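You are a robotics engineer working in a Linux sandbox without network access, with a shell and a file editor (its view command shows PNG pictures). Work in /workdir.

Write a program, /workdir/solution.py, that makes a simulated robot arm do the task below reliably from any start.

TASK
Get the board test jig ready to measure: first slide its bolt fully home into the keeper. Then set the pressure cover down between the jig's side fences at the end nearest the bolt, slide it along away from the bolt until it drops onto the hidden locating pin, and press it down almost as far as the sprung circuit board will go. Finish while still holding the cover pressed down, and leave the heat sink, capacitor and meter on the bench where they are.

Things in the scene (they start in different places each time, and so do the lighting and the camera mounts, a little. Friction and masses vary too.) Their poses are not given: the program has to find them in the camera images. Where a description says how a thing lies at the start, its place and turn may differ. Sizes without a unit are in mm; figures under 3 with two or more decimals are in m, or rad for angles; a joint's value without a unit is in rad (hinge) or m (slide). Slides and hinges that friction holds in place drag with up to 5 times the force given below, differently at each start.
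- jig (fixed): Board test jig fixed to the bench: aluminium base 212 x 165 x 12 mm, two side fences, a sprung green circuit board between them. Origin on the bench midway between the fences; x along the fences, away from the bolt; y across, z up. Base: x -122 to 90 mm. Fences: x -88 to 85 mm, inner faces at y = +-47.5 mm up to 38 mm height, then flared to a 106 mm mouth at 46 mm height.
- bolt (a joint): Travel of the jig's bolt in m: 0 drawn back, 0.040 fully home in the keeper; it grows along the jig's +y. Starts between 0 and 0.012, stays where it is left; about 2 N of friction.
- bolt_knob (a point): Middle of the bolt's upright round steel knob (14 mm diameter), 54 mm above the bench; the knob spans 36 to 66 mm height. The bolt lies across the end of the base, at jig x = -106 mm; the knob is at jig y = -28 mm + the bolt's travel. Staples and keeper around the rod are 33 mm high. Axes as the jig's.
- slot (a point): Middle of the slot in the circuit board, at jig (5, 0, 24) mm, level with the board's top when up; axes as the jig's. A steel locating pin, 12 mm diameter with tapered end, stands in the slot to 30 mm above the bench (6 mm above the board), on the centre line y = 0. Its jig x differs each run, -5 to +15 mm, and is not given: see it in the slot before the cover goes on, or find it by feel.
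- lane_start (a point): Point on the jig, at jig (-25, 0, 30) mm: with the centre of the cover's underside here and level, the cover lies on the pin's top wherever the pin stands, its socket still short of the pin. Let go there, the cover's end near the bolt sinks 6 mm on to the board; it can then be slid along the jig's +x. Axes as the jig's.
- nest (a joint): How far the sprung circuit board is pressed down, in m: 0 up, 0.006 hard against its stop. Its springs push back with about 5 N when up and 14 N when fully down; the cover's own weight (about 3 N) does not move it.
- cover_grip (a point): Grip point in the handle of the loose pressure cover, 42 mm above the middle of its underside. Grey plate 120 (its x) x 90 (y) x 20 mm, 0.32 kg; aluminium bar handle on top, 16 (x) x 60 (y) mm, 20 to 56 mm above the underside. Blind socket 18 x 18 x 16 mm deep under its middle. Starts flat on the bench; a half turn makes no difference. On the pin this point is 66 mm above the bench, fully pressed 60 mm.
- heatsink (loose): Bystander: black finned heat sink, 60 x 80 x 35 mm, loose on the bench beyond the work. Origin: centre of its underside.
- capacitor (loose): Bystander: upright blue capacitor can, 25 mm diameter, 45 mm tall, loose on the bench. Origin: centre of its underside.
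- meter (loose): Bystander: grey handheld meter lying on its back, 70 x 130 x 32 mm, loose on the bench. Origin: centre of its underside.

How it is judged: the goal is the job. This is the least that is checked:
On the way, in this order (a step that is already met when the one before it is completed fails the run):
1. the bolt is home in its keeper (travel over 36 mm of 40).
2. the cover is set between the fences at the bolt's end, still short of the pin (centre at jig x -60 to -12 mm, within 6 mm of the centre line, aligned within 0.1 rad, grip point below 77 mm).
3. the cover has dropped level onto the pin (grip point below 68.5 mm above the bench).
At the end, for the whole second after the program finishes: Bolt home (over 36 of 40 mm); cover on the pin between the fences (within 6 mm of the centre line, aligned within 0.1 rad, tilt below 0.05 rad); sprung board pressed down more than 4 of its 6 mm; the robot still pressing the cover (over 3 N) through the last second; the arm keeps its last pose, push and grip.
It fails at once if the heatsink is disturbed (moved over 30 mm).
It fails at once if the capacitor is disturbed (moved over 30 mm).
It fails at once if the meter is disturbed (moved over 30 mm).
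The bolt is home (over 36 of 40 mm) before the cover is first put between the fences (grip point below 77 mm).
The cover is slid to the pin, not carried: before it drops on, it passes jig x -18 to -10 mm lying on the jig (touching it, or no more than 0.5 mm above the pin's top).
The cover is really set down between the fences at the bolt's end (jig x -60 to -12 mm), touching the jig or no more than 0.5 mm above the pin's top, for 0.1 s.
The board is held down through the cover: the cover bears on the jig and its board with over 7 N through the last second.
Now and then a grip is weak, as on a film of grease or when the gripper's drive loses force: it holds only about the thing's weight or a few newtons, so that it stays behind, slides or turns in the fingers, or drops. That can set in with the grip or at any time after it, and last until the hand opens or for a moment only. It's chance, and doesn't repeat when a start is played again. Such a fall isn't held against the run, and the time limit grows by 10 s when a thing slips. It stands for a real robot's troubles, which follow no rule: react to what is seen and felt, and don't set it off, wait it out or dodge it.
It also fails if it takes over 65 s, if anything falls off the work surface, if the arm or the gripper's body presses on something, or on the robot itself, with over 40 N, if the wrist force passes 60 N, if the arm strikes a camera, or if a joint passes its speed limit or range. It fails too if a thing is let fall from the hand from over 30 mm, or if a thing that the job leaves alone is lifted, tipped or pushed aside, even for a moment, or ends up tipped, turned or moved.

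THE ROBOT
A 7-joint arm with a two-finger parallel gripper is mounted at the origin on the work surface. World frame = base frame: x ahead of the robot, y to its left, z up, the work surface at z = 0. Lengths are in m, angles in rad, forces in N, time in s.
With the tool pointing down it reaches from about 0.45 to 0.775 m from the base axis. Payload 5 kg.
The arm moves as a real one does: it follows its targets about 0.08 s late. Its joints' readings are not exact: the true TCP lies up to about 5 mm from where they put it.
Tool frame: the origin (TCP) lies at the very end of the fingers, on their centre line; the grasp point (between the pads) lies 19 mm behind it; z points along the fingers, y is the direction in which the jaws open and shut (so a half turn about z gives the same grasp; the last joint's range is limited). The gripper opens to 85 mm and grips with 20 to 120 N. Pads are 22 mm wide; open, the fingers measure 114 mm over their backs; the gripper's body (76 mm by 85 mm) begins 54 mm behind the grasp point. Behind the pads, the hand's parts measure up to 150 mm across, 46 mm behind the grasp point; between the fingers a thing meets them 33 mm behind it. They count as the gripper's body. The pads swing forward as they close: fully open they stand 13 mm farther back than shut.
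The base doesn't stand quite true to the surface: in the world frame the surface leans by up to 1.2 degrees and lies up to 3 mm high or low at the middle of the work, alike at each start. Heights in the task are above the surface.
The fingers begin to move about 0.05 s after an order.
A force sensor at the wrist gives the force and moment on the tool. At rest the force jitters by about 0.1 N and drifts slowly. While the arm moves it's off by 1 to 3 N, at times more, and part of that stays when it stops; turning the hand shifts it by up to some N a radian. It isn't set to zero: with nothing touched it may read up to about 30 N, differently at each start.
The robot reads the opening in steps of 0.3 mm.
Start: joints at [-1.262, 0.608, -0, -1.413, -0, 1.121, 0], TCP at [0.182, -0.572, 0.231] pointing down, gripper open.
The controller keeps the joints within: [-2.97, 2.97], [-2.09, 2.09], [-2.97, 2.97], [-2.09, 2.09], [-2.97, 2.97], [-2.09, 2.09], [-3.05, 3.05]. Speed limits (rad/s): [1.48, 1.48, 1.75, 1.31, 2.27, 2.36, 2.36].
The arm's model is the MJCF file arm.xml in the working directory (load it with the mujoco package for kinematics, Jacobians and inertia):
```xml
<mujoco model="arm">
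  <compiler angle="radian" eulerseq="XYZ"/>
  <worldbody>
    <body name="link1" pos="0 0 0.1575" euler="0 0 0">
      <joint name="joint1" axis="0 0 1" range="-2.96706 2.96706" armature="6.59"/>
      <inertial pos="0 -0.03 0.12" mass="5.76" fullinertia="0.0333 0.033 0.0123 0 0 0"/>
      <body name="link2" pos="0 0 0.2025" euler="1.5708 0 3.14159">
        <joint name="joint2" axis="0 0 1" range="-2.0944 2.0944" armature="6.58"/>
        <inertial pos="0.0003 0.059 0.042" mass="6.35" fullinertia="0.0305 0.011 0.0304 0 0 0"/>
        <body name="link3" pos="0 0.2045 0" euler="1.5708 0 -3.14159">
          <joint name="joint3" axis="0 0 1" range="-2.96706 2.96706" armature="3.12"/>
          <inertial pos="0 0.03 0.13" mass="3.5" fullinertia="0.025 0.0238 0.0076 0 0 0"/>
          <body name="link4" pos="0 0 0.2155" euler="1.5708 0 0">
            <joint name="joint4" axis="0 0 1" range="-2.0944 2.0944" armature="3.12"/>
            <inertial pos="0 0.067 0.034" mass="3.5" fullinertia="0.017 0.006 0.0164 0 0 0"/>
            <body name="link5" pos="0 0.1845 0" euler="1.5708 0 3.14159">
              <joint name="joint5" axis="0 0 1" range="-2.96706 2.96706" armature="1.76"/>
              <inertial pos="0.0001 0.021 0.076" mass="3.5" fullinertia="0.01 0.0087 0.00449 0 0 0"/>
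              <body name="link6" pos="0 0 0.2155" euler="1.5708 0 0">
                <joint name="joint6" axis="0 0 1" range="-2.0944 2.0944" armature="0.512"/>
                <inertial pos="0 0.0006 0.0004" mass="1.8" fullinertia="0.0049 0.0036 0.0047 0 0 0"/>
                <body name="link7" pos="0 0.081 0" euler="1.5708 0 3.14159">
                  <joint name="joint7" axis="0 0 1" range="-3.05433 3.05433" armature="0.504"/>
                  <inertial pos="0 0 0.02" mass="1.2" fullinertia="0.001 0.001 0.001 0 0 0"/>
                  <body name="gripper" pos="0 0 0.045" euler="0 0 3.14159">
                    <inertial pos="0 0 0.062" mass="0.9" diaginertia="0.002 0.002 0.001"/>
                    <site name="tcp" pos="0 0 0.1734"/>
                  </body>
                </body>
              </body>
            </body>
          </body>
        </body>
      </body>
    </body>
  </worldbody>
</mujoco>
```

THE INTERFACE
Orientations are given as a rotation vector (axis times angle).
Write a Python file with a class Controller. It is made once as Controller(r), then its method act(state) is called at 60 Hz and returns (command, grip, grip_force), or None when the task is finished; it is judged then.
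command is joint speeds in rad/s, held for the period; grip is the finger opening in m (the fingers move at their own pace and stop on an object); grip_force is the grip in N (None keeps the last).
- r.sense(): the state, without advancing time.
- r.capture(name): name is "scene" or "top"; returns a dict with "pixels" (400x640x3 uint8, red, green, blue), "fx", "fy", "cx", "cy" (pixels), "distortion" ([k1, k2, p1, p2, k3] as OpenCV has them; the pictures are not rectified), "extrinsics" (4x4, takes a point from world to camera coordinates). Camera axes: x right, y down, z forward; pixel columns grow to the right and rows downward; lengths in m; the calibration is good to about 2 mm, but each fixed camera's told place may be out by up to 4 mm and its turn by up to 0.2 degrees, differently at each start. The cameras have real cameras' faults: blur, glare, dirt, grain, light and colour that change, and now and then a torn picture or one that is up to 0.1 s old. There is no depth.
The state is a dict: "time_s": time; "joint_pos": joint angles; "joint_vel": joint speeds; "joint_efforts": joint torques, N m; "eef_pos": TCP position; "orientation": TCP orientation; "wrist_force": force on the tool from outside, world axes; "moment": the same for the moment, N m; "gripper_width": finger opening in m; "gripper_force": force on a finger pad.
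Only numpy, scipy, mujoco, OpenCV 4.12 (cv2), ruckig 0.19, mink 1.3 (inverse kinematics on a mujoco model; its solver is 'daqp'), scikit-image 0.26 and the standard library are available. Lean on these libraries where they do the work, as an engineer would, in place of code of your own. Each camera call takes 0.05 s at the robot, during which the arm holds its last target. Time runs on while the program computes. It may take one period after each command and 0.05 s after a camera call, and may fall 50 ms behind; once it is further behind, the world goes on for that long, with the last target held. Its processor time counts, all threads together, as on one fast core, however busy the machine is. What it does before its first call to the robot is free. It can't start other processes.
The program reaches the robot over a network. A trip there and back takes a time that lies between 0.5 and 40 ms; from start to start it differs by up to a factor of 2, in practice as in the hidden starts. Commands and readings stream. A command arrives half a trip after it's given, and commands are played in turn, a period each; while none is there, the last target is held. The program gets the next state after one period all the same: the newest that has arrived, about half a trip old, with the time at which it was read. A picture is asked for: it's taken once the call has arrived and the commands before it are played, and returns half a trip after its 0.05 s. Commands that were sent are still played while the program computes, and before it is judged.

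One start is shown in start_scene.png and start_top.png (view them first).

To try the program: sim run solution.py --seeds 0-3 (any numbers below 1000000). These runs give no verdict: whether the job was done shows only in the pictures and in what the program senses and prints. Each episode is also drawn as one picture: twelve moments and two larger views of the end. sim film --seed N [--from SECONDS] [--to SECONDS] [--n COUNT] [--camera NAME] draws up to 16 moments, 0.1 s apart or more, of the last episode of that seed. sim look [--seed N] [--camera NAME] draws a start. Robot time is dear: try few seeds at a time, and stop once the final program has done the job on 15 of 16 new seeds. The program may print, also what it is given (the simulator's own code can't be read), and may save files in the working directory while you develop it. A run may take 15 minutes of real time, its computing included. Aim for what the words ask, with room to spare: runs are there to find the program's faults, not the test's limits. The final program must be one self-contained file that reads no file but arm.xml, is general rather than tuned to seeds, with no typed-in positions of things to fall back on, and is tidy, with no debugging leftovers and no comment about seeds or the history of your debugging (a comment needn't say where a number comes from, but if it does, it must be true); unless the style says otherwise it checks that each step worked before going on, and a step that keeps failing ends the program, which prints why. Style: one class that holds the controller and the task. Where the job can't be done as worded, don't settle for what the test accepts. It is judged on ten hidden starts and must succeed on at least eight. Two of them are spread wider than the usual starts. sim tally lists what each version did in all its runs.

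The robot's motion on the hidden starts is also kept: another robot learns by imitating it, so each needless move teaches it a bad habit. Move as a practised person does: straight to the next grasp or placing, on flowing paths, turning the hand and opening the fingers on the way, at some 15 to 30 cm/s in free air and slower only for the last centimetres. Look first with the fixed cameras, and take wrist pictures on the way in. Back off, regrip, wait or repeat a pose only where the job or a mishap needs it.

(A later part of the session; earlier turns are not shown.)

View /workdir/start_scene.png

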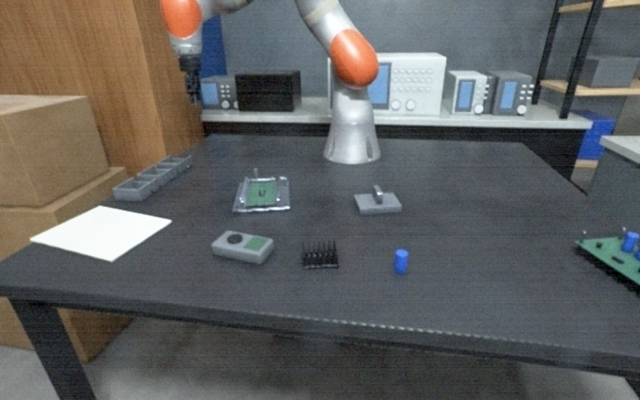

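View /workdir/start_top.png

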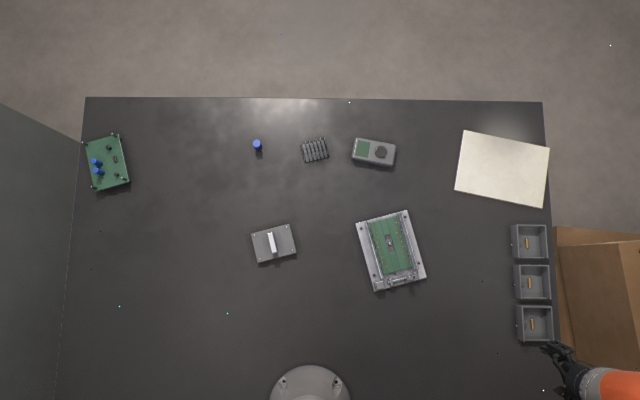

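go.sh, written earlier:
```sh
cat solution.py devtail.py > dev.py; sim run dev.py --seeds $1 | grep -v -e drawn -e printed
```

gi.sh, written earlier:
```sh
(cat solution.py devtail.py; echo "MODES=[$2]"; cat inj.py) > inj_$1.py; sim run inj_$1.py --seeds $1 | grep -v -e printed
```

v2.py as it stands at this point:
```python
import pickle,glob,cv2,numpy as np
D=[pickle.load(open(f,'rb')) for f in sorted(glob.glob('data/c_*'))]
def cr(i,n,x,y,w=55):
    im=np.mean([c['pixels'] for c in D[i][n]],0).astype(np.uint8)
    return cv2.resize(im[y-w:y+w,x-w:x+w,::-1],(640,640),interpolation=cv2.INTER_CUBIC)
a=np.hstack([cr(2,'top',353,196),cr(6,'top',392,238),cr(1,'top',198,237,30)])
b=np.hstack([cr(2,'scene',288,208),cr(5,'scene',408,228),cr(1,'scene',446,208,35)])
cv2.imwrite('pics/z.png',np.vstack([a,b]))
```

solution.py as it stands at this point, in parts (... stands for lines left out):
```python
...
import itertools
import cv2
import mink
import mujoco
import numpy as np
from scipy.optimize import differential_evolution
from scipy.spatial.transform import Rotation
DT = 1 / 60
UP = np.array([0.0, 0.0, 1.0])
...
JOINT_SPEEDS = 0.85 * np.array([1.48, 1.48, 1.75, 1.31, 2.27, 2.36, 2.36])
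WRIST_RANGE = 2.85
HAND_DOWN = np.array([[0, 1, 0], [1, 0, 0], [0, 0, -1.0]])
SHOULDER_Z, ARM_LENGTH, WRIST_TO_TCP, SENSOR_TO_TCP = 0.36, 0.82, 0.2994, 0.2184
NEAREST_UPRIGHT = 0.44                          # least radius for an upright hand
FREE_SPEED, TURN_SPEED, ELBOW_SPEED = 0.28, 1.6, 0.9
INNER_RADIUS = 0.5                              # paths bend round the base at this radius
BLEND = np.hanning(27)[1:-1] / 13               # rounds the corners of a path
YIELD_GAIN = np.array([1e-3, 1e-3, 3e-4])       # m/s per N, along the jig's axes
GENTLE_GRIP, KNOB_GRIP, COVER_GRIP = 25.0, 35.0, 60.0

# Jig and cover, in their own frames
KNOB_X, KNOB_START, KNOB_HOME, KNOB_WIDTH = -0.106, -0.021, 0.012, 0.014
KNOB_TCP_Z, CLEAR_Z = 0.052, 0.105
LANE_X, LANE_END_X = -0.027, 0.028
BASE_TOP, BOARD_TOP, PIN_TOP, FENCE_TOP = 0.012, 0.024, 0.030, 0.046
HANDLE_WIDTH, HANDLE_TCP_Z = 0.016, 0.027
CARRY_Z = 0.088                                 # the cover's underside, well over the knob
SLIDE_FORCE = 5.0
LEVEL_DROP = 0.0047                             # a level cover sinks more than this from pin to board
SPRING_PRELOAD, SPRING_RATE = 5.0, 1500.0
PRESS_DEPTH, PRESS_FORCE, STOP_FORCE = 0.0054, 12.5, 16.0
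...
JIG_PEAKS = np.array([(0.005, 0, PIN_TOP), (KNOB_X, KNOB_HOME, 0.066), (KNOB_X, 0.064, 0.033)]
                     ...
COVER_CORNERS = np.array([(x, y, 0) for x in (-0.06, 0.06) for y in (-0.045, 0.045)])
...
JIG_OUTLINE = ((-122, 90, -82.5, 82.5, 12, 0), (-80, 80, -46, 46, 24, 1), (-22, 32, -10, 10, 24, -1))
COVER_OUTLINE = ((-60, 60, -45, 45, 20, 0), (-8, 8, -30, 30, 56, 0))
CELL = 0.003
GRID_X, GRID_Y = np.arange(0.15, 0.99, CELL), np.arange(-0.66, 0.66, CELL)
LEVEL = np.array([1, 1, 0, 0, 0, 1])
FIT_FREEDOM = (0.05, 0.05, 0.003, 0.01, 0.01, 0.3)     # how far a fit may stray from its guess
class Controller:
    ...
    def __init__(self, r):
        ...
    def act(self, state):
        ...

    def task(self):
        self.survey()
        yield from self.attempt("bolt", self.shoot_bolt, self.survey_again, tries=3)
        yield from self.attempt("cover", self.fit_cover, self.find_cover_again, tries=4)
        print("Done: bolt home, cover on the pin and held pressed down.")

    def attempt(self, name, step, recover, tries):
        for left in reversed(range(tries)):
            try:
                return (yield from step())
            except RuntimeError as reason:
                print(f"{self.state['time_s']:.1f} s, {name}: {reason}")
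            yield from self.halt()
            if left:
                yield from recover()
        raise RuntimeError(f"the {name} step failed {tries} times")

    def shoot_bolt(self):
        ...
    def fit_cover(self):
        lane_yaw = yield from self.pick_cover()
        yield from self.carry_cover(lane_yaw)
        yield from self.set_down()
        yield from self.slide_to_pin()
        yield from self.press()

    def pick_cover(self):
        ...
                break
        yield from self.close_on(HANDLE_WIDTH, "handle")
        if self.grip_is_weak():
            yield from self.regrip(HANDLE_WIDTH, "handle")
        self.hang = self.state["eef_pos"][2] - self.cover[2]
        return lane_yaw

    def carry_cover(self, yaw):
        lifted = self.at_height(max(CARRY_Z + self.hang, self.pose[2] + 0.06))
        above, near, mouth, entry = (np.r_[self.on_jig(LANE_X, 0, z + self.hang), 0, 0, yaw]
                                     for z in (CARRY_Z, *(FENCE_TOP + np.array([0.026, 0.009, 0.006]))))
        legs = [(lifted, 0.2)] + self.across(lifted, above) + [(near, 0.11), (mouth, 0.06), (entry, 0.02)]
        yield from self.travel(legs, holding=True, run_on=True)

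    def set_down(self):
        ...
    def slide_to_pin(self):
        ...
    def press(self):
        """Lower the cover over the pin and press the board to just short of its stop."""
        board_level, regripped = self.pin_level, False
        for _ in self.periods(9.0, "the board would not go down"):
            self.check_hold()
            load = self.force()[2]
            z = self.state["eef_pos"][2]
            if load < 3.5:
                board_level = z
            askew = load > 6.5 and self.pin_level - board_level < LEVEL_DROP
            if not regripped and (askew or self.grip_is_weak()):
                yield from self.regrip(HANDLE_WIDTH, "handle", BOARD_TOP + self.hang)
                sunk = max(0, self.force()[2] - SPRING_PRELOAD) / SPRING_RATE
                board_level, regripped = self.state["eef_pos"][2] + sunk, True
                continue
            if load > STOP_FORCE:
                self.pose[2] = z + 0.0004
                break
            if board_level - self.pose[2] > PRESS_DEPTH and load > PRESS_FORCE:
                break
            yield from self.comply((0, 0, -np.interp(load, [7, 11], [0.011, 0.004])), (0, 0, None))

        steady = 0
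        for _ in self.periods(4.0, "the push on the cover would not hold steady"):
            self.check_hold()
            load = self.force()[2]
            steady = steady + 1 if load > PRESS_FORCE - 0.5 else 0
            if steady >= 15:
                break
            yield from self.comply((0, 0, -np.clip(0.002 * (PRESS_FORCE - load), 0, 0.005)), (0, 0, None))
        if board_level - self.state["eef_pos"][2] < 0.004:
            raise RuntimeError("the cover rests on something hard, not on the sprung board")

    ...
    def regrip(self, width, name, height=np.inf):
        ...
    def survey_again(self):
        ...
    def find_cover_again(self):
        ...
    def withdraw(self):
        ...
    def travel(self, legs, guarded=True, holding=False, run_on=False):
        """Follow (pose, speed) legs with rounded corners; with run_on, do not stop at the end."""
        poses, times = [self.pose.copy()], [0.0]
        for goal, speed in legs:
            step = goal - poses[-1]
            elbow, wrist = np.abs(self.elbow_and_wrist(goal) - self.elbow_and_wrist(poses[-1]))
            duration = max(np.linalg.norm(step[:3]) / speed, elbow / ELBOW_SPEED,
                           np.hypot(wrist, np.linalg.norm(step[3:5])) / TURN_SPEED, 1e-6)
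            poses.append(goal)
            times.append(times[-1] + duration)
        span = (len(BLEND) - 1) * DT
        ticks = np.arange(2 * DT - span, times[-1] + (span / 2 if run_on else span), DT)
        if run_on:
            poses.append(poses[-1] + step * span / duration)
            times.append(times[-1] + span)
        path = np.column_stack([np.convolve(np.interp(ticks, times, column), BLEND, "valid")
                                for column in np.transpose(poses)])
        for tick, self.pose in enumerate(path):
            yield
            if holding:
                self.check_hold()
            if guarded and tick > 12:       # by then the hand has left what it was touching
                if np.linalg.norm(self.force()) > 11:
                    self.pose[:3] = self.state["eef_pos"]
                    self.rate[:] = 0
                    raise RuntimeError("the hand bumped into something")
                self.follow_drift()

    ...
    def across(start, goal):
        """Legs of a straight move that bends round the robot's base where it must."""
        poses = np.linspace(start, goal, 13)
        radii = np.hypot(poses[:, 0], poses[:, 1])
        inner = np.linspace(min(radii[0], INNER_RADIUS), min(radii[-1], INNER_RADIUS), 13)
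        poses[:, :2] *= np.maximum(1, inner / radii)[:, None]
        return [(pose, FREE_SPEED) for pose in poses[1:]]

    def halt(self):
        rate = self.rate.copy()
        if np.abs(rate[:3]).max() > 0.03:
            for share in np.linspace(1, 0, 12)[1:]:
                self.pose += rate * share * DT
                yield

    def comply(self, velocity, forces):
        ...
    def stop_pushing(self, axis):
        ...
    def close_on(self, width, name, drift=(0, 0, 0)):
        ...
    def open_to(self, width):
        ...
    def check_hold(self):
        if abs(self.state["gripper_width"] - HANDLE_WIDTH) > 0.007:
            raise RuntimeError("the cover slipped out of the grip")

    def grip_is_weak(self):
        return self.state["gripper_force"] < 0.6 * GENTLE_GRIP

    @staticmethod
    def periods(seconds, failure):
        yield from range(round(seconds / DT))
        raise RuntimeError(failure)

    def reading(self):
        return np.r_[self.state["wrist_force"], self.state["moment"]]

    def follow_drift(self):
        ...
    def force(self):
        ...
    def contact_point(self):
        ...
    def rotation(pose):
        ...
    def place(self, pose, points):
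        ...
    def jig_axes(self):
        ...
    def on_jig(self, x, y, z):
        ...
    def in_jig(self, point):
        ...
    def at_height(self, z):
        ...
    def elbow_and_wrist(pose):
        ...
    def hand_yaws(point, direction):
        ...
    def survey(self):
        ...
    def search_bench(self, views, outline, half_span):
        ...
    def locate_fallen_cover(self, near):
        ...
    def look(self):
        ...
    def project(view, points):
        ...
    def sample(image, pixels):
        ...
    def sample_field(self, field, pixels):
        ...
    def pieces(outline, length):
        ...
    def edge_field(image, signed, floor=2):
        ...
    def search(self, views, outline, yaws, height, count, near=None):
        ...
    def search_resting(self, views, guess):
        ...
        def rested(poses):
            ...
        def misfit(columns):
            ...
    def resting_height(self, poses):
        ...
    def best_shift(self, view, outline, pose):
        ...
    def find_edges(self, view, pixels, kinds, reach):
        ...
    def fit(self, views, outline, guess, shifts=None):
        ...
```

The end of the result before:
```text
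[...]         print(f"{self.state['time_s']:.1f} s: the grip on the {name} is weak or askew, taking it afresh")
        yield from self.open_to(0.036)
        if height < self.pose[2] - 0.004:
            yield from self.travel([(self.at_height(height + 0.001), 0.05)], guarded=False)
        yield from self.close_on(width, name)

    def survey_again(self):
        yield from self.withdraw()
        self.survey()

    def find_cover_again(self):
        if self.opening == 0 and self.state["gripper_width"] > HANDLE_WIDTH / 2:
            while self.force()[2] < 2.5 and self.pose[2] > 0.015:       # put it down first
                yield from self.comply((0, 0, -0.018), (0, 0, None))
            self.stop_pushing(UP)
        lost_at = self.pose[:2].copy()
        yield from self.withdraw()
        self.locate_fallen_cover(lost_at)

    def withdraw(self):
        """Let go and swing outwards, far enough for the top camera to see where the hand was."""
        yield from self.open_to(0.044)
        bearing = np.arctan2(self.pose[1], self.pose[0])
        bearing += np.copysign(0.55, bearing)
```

```bash
cd /workdir; cp edh.py ed.py; cat >> ed.py <<'E'
rep('''        for tick, self.pose in enumerate(path):
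''','''        for tick, pose in enumerate(path):
            self.pose = pose
''')
rep('''        yield from self.attempt("cover", self.fit_cover, self.find_cover_again, tries=4)
        print("Done: bolt home, cover on the pin and held pressed down.")''','''        depth = yield from self.attempt("cover", self.fit_cover, self.find_cover_again, tries=4)
        print(f"Done: bolt home, cover on the pin, board held {depth * 1e3:.1f} mm down "
              f"by {self.force()[2]:.1f} N.")''')
rep("        yield from self.press()\n","        return (yield from self.press())\n")
rep("press the board to just short of its stop.","press the board to just short of its stop; return how far.")
between('        if board_level - self.state["eef_pos"][2] < 0.004','\n    # -----','''        depth = board_level - self.state["eef_pos"][2]
        if depth < 0.004:
            raise RuntimeError("the cover rests on something hard, not on the sprung board")
        return depth
''')
rep('''KNOB_X, KNOB_START, KNOB_HOME, KNOB_WIDTH = -0.106, -0.021, 0.012, 0.014
KNOB_TCP_Z, CLEAR_Z = 0.052, 0.105
LANE_X, LANE_END_X = -0.027, 0.028
''','''KNOB_X, KNOB_WIDTH = -0.106, 0.014
KNOB_START, KNOB_HOME = -0.021, 0.012           # y amid its starting range, and y when home
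KNOB_TCP_Z, CLEAR_Z = 0.052, 0.105              # fingertips on the knob, and passing over everything
LANE_X, LANE_END_X = -0.027, 0.028              # where the cover is set down, and beyond any pin
''')
rep('''    def attempt(self, name, step, recover, tries):
''','''    def attempt(self, name, step, recover, tries):
        """Run a step, recovering and trying again while it fails."""
''')
rep('''    def carry_cover(self, yaw):
''','''    def carry_cover(self, yaw):
        """Carry the cover to the lane, ending in a slow descent just above the fences."""
''')
rep('''    def halt(self):
''','''    def halt(self):
        """Brake smoothly out of an interrupted move."""
''')
rep('''    def periods(seconds, failure):
''','''    def periods(seconds, failure):
        """Count control periods, and fail with the given reason if they run out."""
''')
open('solution.py','w').write(s)
E
python ed.py; awk 'length>115' solution.py; sim run solution.py --seeds 100-107
```

```text
seed 100: ran (19.32 s, 0.18 s of it while the program computed)
  peaks (forces smoothed over 0.04 s; joint_speed as a share of its limit): {'wrist_N': 14.3, 'joint_speed': 0.6}
  printed:
    Done: bolt home, cover on the pin, board held 5.6 mm down by 12.7 N.
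seed 101: ran (15.8 s, 0.17 s of it while the program computed)
  peaks (forces smoothed over 0.04 s; joint_speed as a share of its limit): {'wrist_N': 15.97, 'joint_speed': 0.62}
  printed:
    Done: bolt home, cover on the pin, board held 5.6 mm down by 13.0 N.
seed 102: ran (16.47 s, 0.18 s of it while the program computed)
  peaks (forces smoothed over 0.04 s; joint_speed as a share of its limit): {'wrist_N': 17.1, 'joint_speed': 0.51}
  printed:
    Done: bolt home, cover on the pin, board held 5.5 mm down by 12.9 N.
seed 103: ran (14.62 s, 0.17 s of it while the program computed)
  peaks (forces smoothed over 0.04 s; joint_speed as a share of its limit): {'wrist_N': 12.08, 'joint_speed': 0.67}
  printed:
    Done: bolt home, cover on the pin, board held 5.8 mm down by 13.0 N.
seed 104: ran (17.42 s, 0.19 s of it while the program computed)
  peaks (forces smoothed over 0.04 s; joint_speed as a share of its limit): {'wrist_N': 11.46, 'joint_speed': 0.66}
  printed:
    Done: bolt home, cover on the pin, board held 6.1 mm down by 12.4 N.
seed 105: ran (17.92 s, 0.17 s of it while the program computed)
  peaks (forces smoothed over 0.04 s; joint_speed as a share of its limit): {'wrist_N': 14.39, 'joint_speed': 0.53}
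  printed:
    Done: bolt home, cover on the pin, board held 5.8 mm down by 12.8 N.
seed 106: ran (15.2 s, 0.17 s of it while the program computed)
  peaks (forces smoothed over 0.04 s; joint_speed as a share of its limit): {'wrist_N': 15.22, 'joint_speed': 0.41}
  printed:
    Done: bolt home, cover on the pin, board held 5.3 mm down by 13.1 N.
seed 107: ran (20.19 s, 0.2 s of it while the program computed)
  peaks (forces smoothed over 0.04 s; joint_speed as a share of its limit): {'wrist_N': 13.27, 'joint_speed': 0.54}
  printed:
    Done: bolt home, cover on the pin, board held 5.9 mm down by 13.2 N.
seed 100 drawn, picture: /workdir/pics/film_51_100.png
seed 101 drawn, picture: /workdir/pics/film_51_101.png
seed 102 drawn, picture: /workdir/pics/film_51_102.png
seed 103 drawn, picture: /workdir/pics/film_51_103.png
seed 104 drawn, picture: /workdir/pics/film_51_104.png
seed 105 drawn, picture: /workdir/pics/film_51_105.png
seed 106 drawn, picture: /workdir/pics/film_51_106.png
seed 107 drawn, picture: /workdir/pics/film_51_107.png
8 run
```

```bash
cd /workdir; sim run solution.py --seeds 108-115 | grep -v -e drawn -e printed:; python - <<'E'
import cv2,glob,numpy as np
T=[]
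for s in range(100,116):
    im=cv2.imread(glob.glob('pics/film_*_%d.png'%s)[0]); c=im[675+150:675+340,600+120:600+520]; c=cv2.resize(c,None,fx=1.25,fy=1.25,interpolation=cv2.INTER_CUBIC); cv2.putText(c,str(s),(5,20),0,.7,(0,255,255),2); T.append(c)
cv2.imwrite('pics/z.png',np.vstack([np.hstack(T[i:i+4]) for i in range(0,16,4)]))
E
sim film --seed 107 --from 5 --to 20 --n 16 --camera scene; sim tally
```

View /workdir/pics/z.png

```text
seed 108: ran (18.23 s, 0.17 s of it while the program computed)
  peaks (forces smoothed over 0.04 s; joint_speed as a share of its limit): {'wrist_N': 16.61, 'joint_speed': 0.55}
    Done: bolt home, cover on the pin, board held 5.5 mm down by 13.0 N.
seed 109: ran (16.91 s, 0.18 s of it while the program computed)
  peaks (forces smoothed over 0.04 s; joint_speed as a share of its limit): {'wrist_N': 11.98, 'joint_speed': 0.48}
    Done: bolt home, cover on the pin, board held 5.7 mm down by 13.0 N.
seed 110: ran (18.37 s, 0.18 s of it while the program computed)
  peaks (forces smoothed over 0.04 s; joint_speed as a share of its limit): {'wrist_N': 20.08, 'joint_speed': 0.67}
    12.6 s: the grip on the handle is weak or askew, taking it afresh
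    15.3 s: the grip on the handle is weak or askew, taking it afresh
    Done: bolt home, cover on the pin, board held 5.2 mm down by 13.2 N.
seed 111: ran (17.28 s, 0.17 s of it while the program computed)
  peaks (forces smoothed over 0.04 s; joint_speed as a share of its limit): {'wrist_N': 19.18, 'joint_speed': 0.62}
    Done: bolt home, cover on the pin, board held 8.3 mm down by 13.0 N.
seed 112: ran (17.82 s, 0.18 s of it while the program computed)
  peaks (forces smoothed over 0.04 s; joint_speed as a share of its limit): {'wrist_N': 14.22, 'joint_speed': 0.63}
    Done: bolt home, cover on the pin, board held 5.4 mm down by 12.9 N.
seed 113: ran (16.68 s, 0.19 s of it while the program computed)
  peaks (forces smoothed over 0.04 s; joint_speed as a share of its limit): {'wrist_N': 13.87, 'joint_speed': 0.53}
    Done: bolt home, cover on the pin, board held 5.3 mm down by 12.7 N.
seed 114: ran (15.79 s, 0.17 s of it while the program computed)
  peaks (forces smoothed over 0.04 s; joint_speed as a share of its limit): {'wrist_N': 11.57, 'joint_speed': 0.67}
    Done: bolt home, cover on the pin, board held 5.6 mm down by 12.6 N.
seed 115: ran (16.66 s, 0.18 s of it while the program computed)
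  peaks (forces smoothed over 0.04 s; joint_speed as a share of its limit): {'wrist_N': 12.12, 'joint_speed': 0.38}
    Done: bolt home, cover on the pin, board held 5.8 mm down by 13.0 N.
8 run
picture: /workdir/pics/part_2_107.png
versions 1-9: 32 runs
version 10, inj_32.py: 1 runs, on seeds 32; peak wrist force 20 N, highest fall 0 mm, largest shift of a thing to be left alone 0 mm
version 11, inj_35.py: 1 runs, on seeds 35; peak wrist force 14 N, highest fall 6 mm, largest shift of a thing to be left alone 0 mm
version 12, inj_34.py: 1 runs, on seeds 34; peak wrist force 14 N, highest fall 1 mm, largest shift of a thing to be left alone 0 mm
version 13, inj_36.py: 1 runs, on seeds 36; peak wrist force 62 N, highest fall 27 mm, largest shift of a thing to be left alone 0 mm
version 14, inj_38.py: 1 runs, on seeds 38; peak wrist force 12 N, highest fall 0 mm, largest shift of a thing to be left alone 0 mm
version 15, inj_36.py: 1 runs, on seeds 36; peak wrist force 25 N, highest fall 27 mm, largest shift of a thing to be left alone 0 mm
version 16, inj_39.py: 1 runs, on seeds 39; peak wrist force 18 N, highest fall 0 mm, largest shift of a thing to be left alone 0 mm
version 17, inj_37.py: 1 runs, on seeds 37; peak wrist force 19 N, highest fall 31 mm, largest shift of a thing to be left alone 0 mm
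version 18, inj_24.py: 1 runs, on seeds 24; peak wrist force 14 N, highest fall 0 mm, largest shift of a thing to be left alone 0 mm
version 19, inj_41.py: 1 runs, on seeds 41; peak wrist force 13 N, highest fall 12 mm, largest shift of a thing to be left alone 0 mm
version 20, inj_36.py: 1 runs, on seeds 36; peak wrist force 24 N, highest fall 27 mm, largest shift of a thing to be left alone 0 mm
version 21, solution.py as it stands: 16 runs, on seeds 100-115; peak wrist force 20 N, highest fall 0 mm, largest shift of a thing to be left alone 0 mm
```

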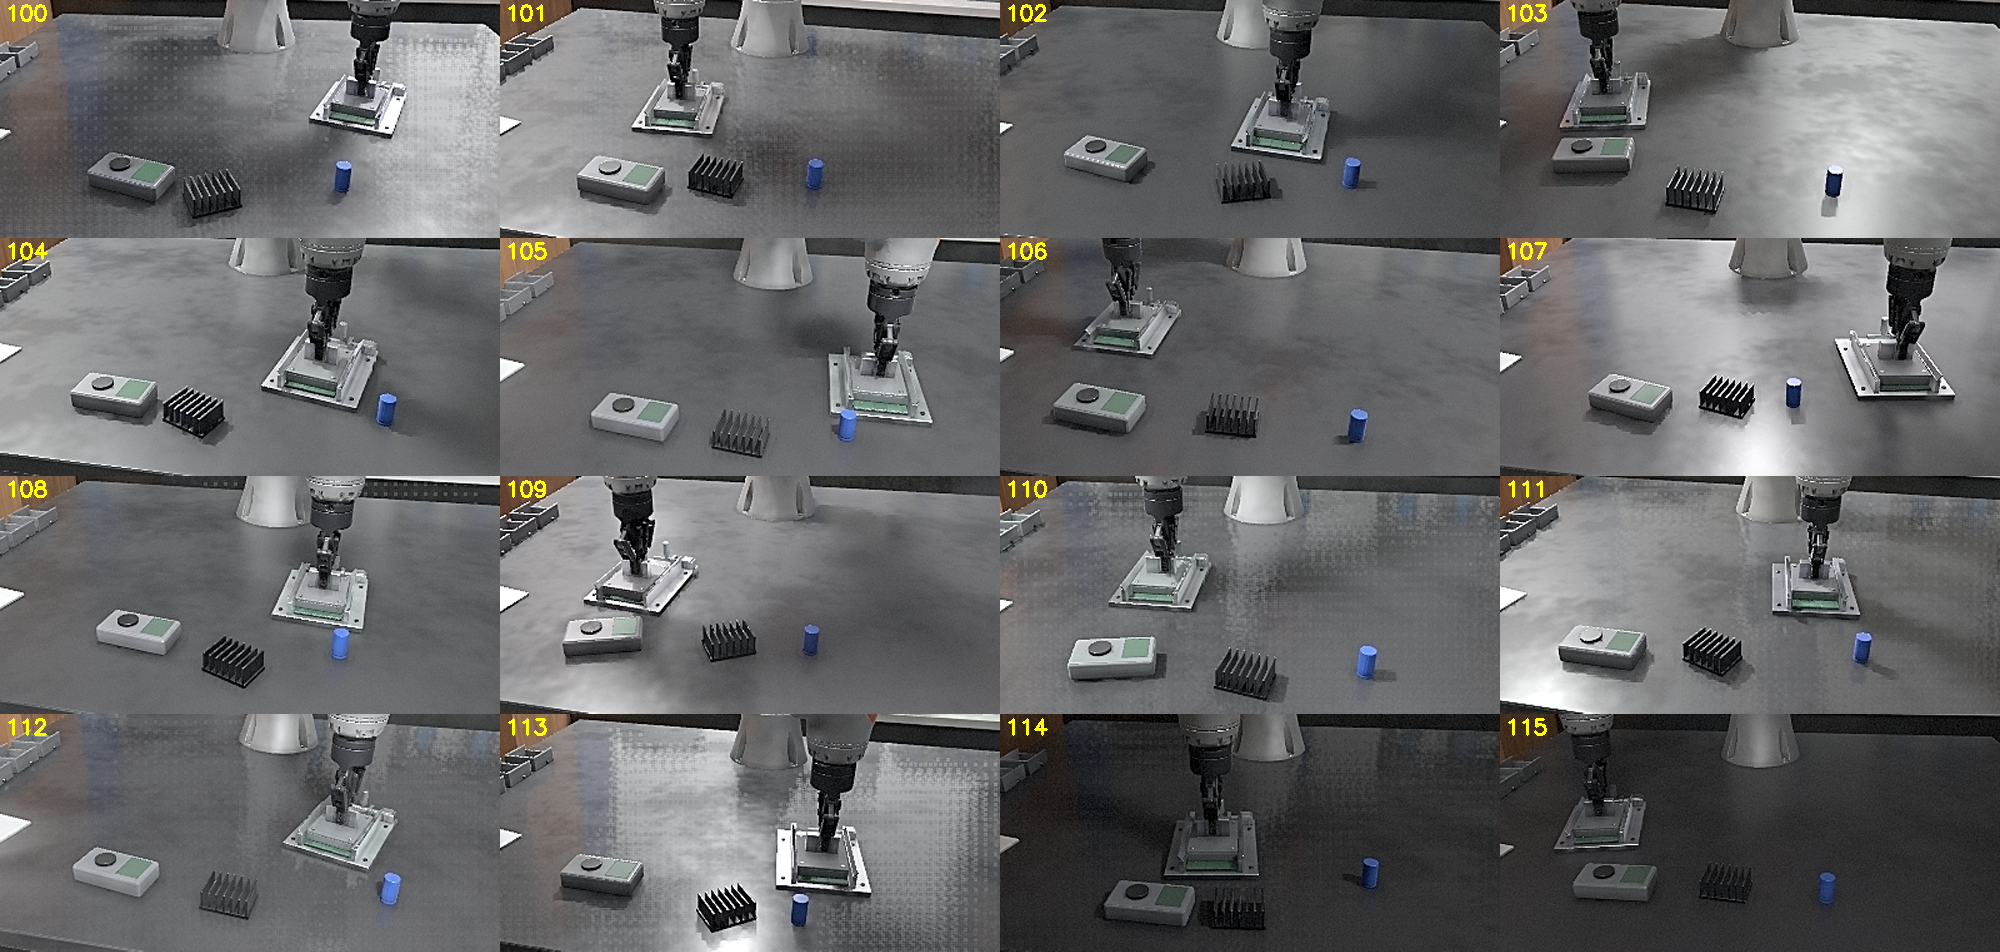

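```bash
cd /workdir; sim film --seed 110 --from 10.5 --to 18 --n 12 --camera scene; sim film --seed 111 --from 13 --to 17.2 --n 12 --camera scene; python - <<'E'
import cv2,glob,numpy as np
for s in (110,111):
    f=sorted(glob.glob('pics/part_*_%d.png'%s))[-1]; print(f,cv2.imread(f).shape)
E
mkdir -p dev_files; mv cap.py v.py v2.py vis.py t?.py body.py exp.py pl.py id.py ed.py edh.py devtail.py dev.py inj*.py sm.py go.sh gi.sh o? R.pkl data dev_files/; rm -rf __pycache__; ls
```

View /workdir/pics/part_3_110.png

View /workdir/pics/part_4_111.png

```text
picture: /workdir/pics/part_3_110.png
picture: /workdir/pics/part_4_111.png
pics/part_3_110.png (675, 1200, 3)
pics/part_4_111.png (675, 1200, 3)
arm.xml
dev_files
pics
solution.py
start_scene.png
start_top.png
```

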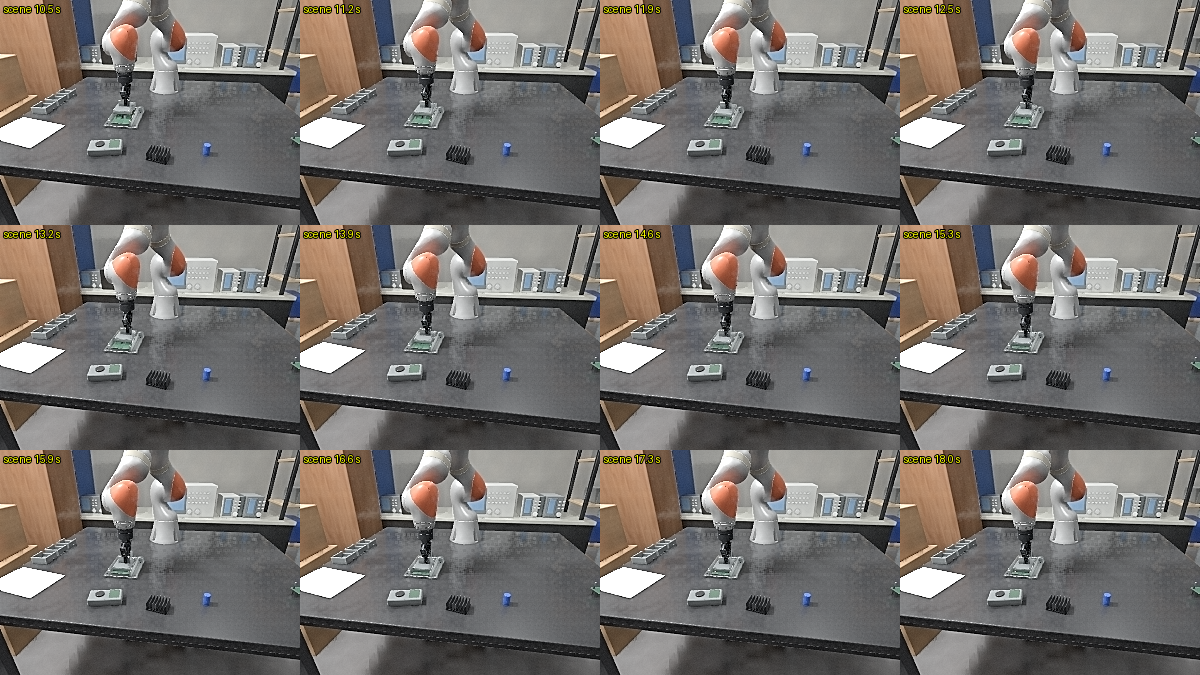

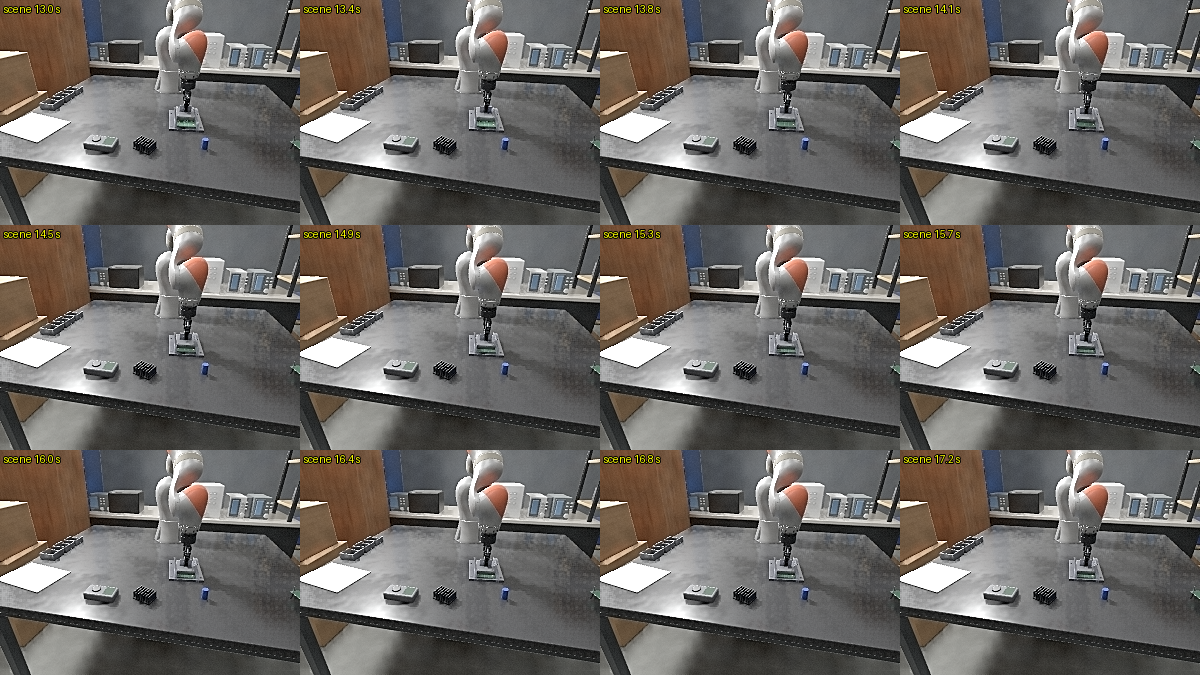

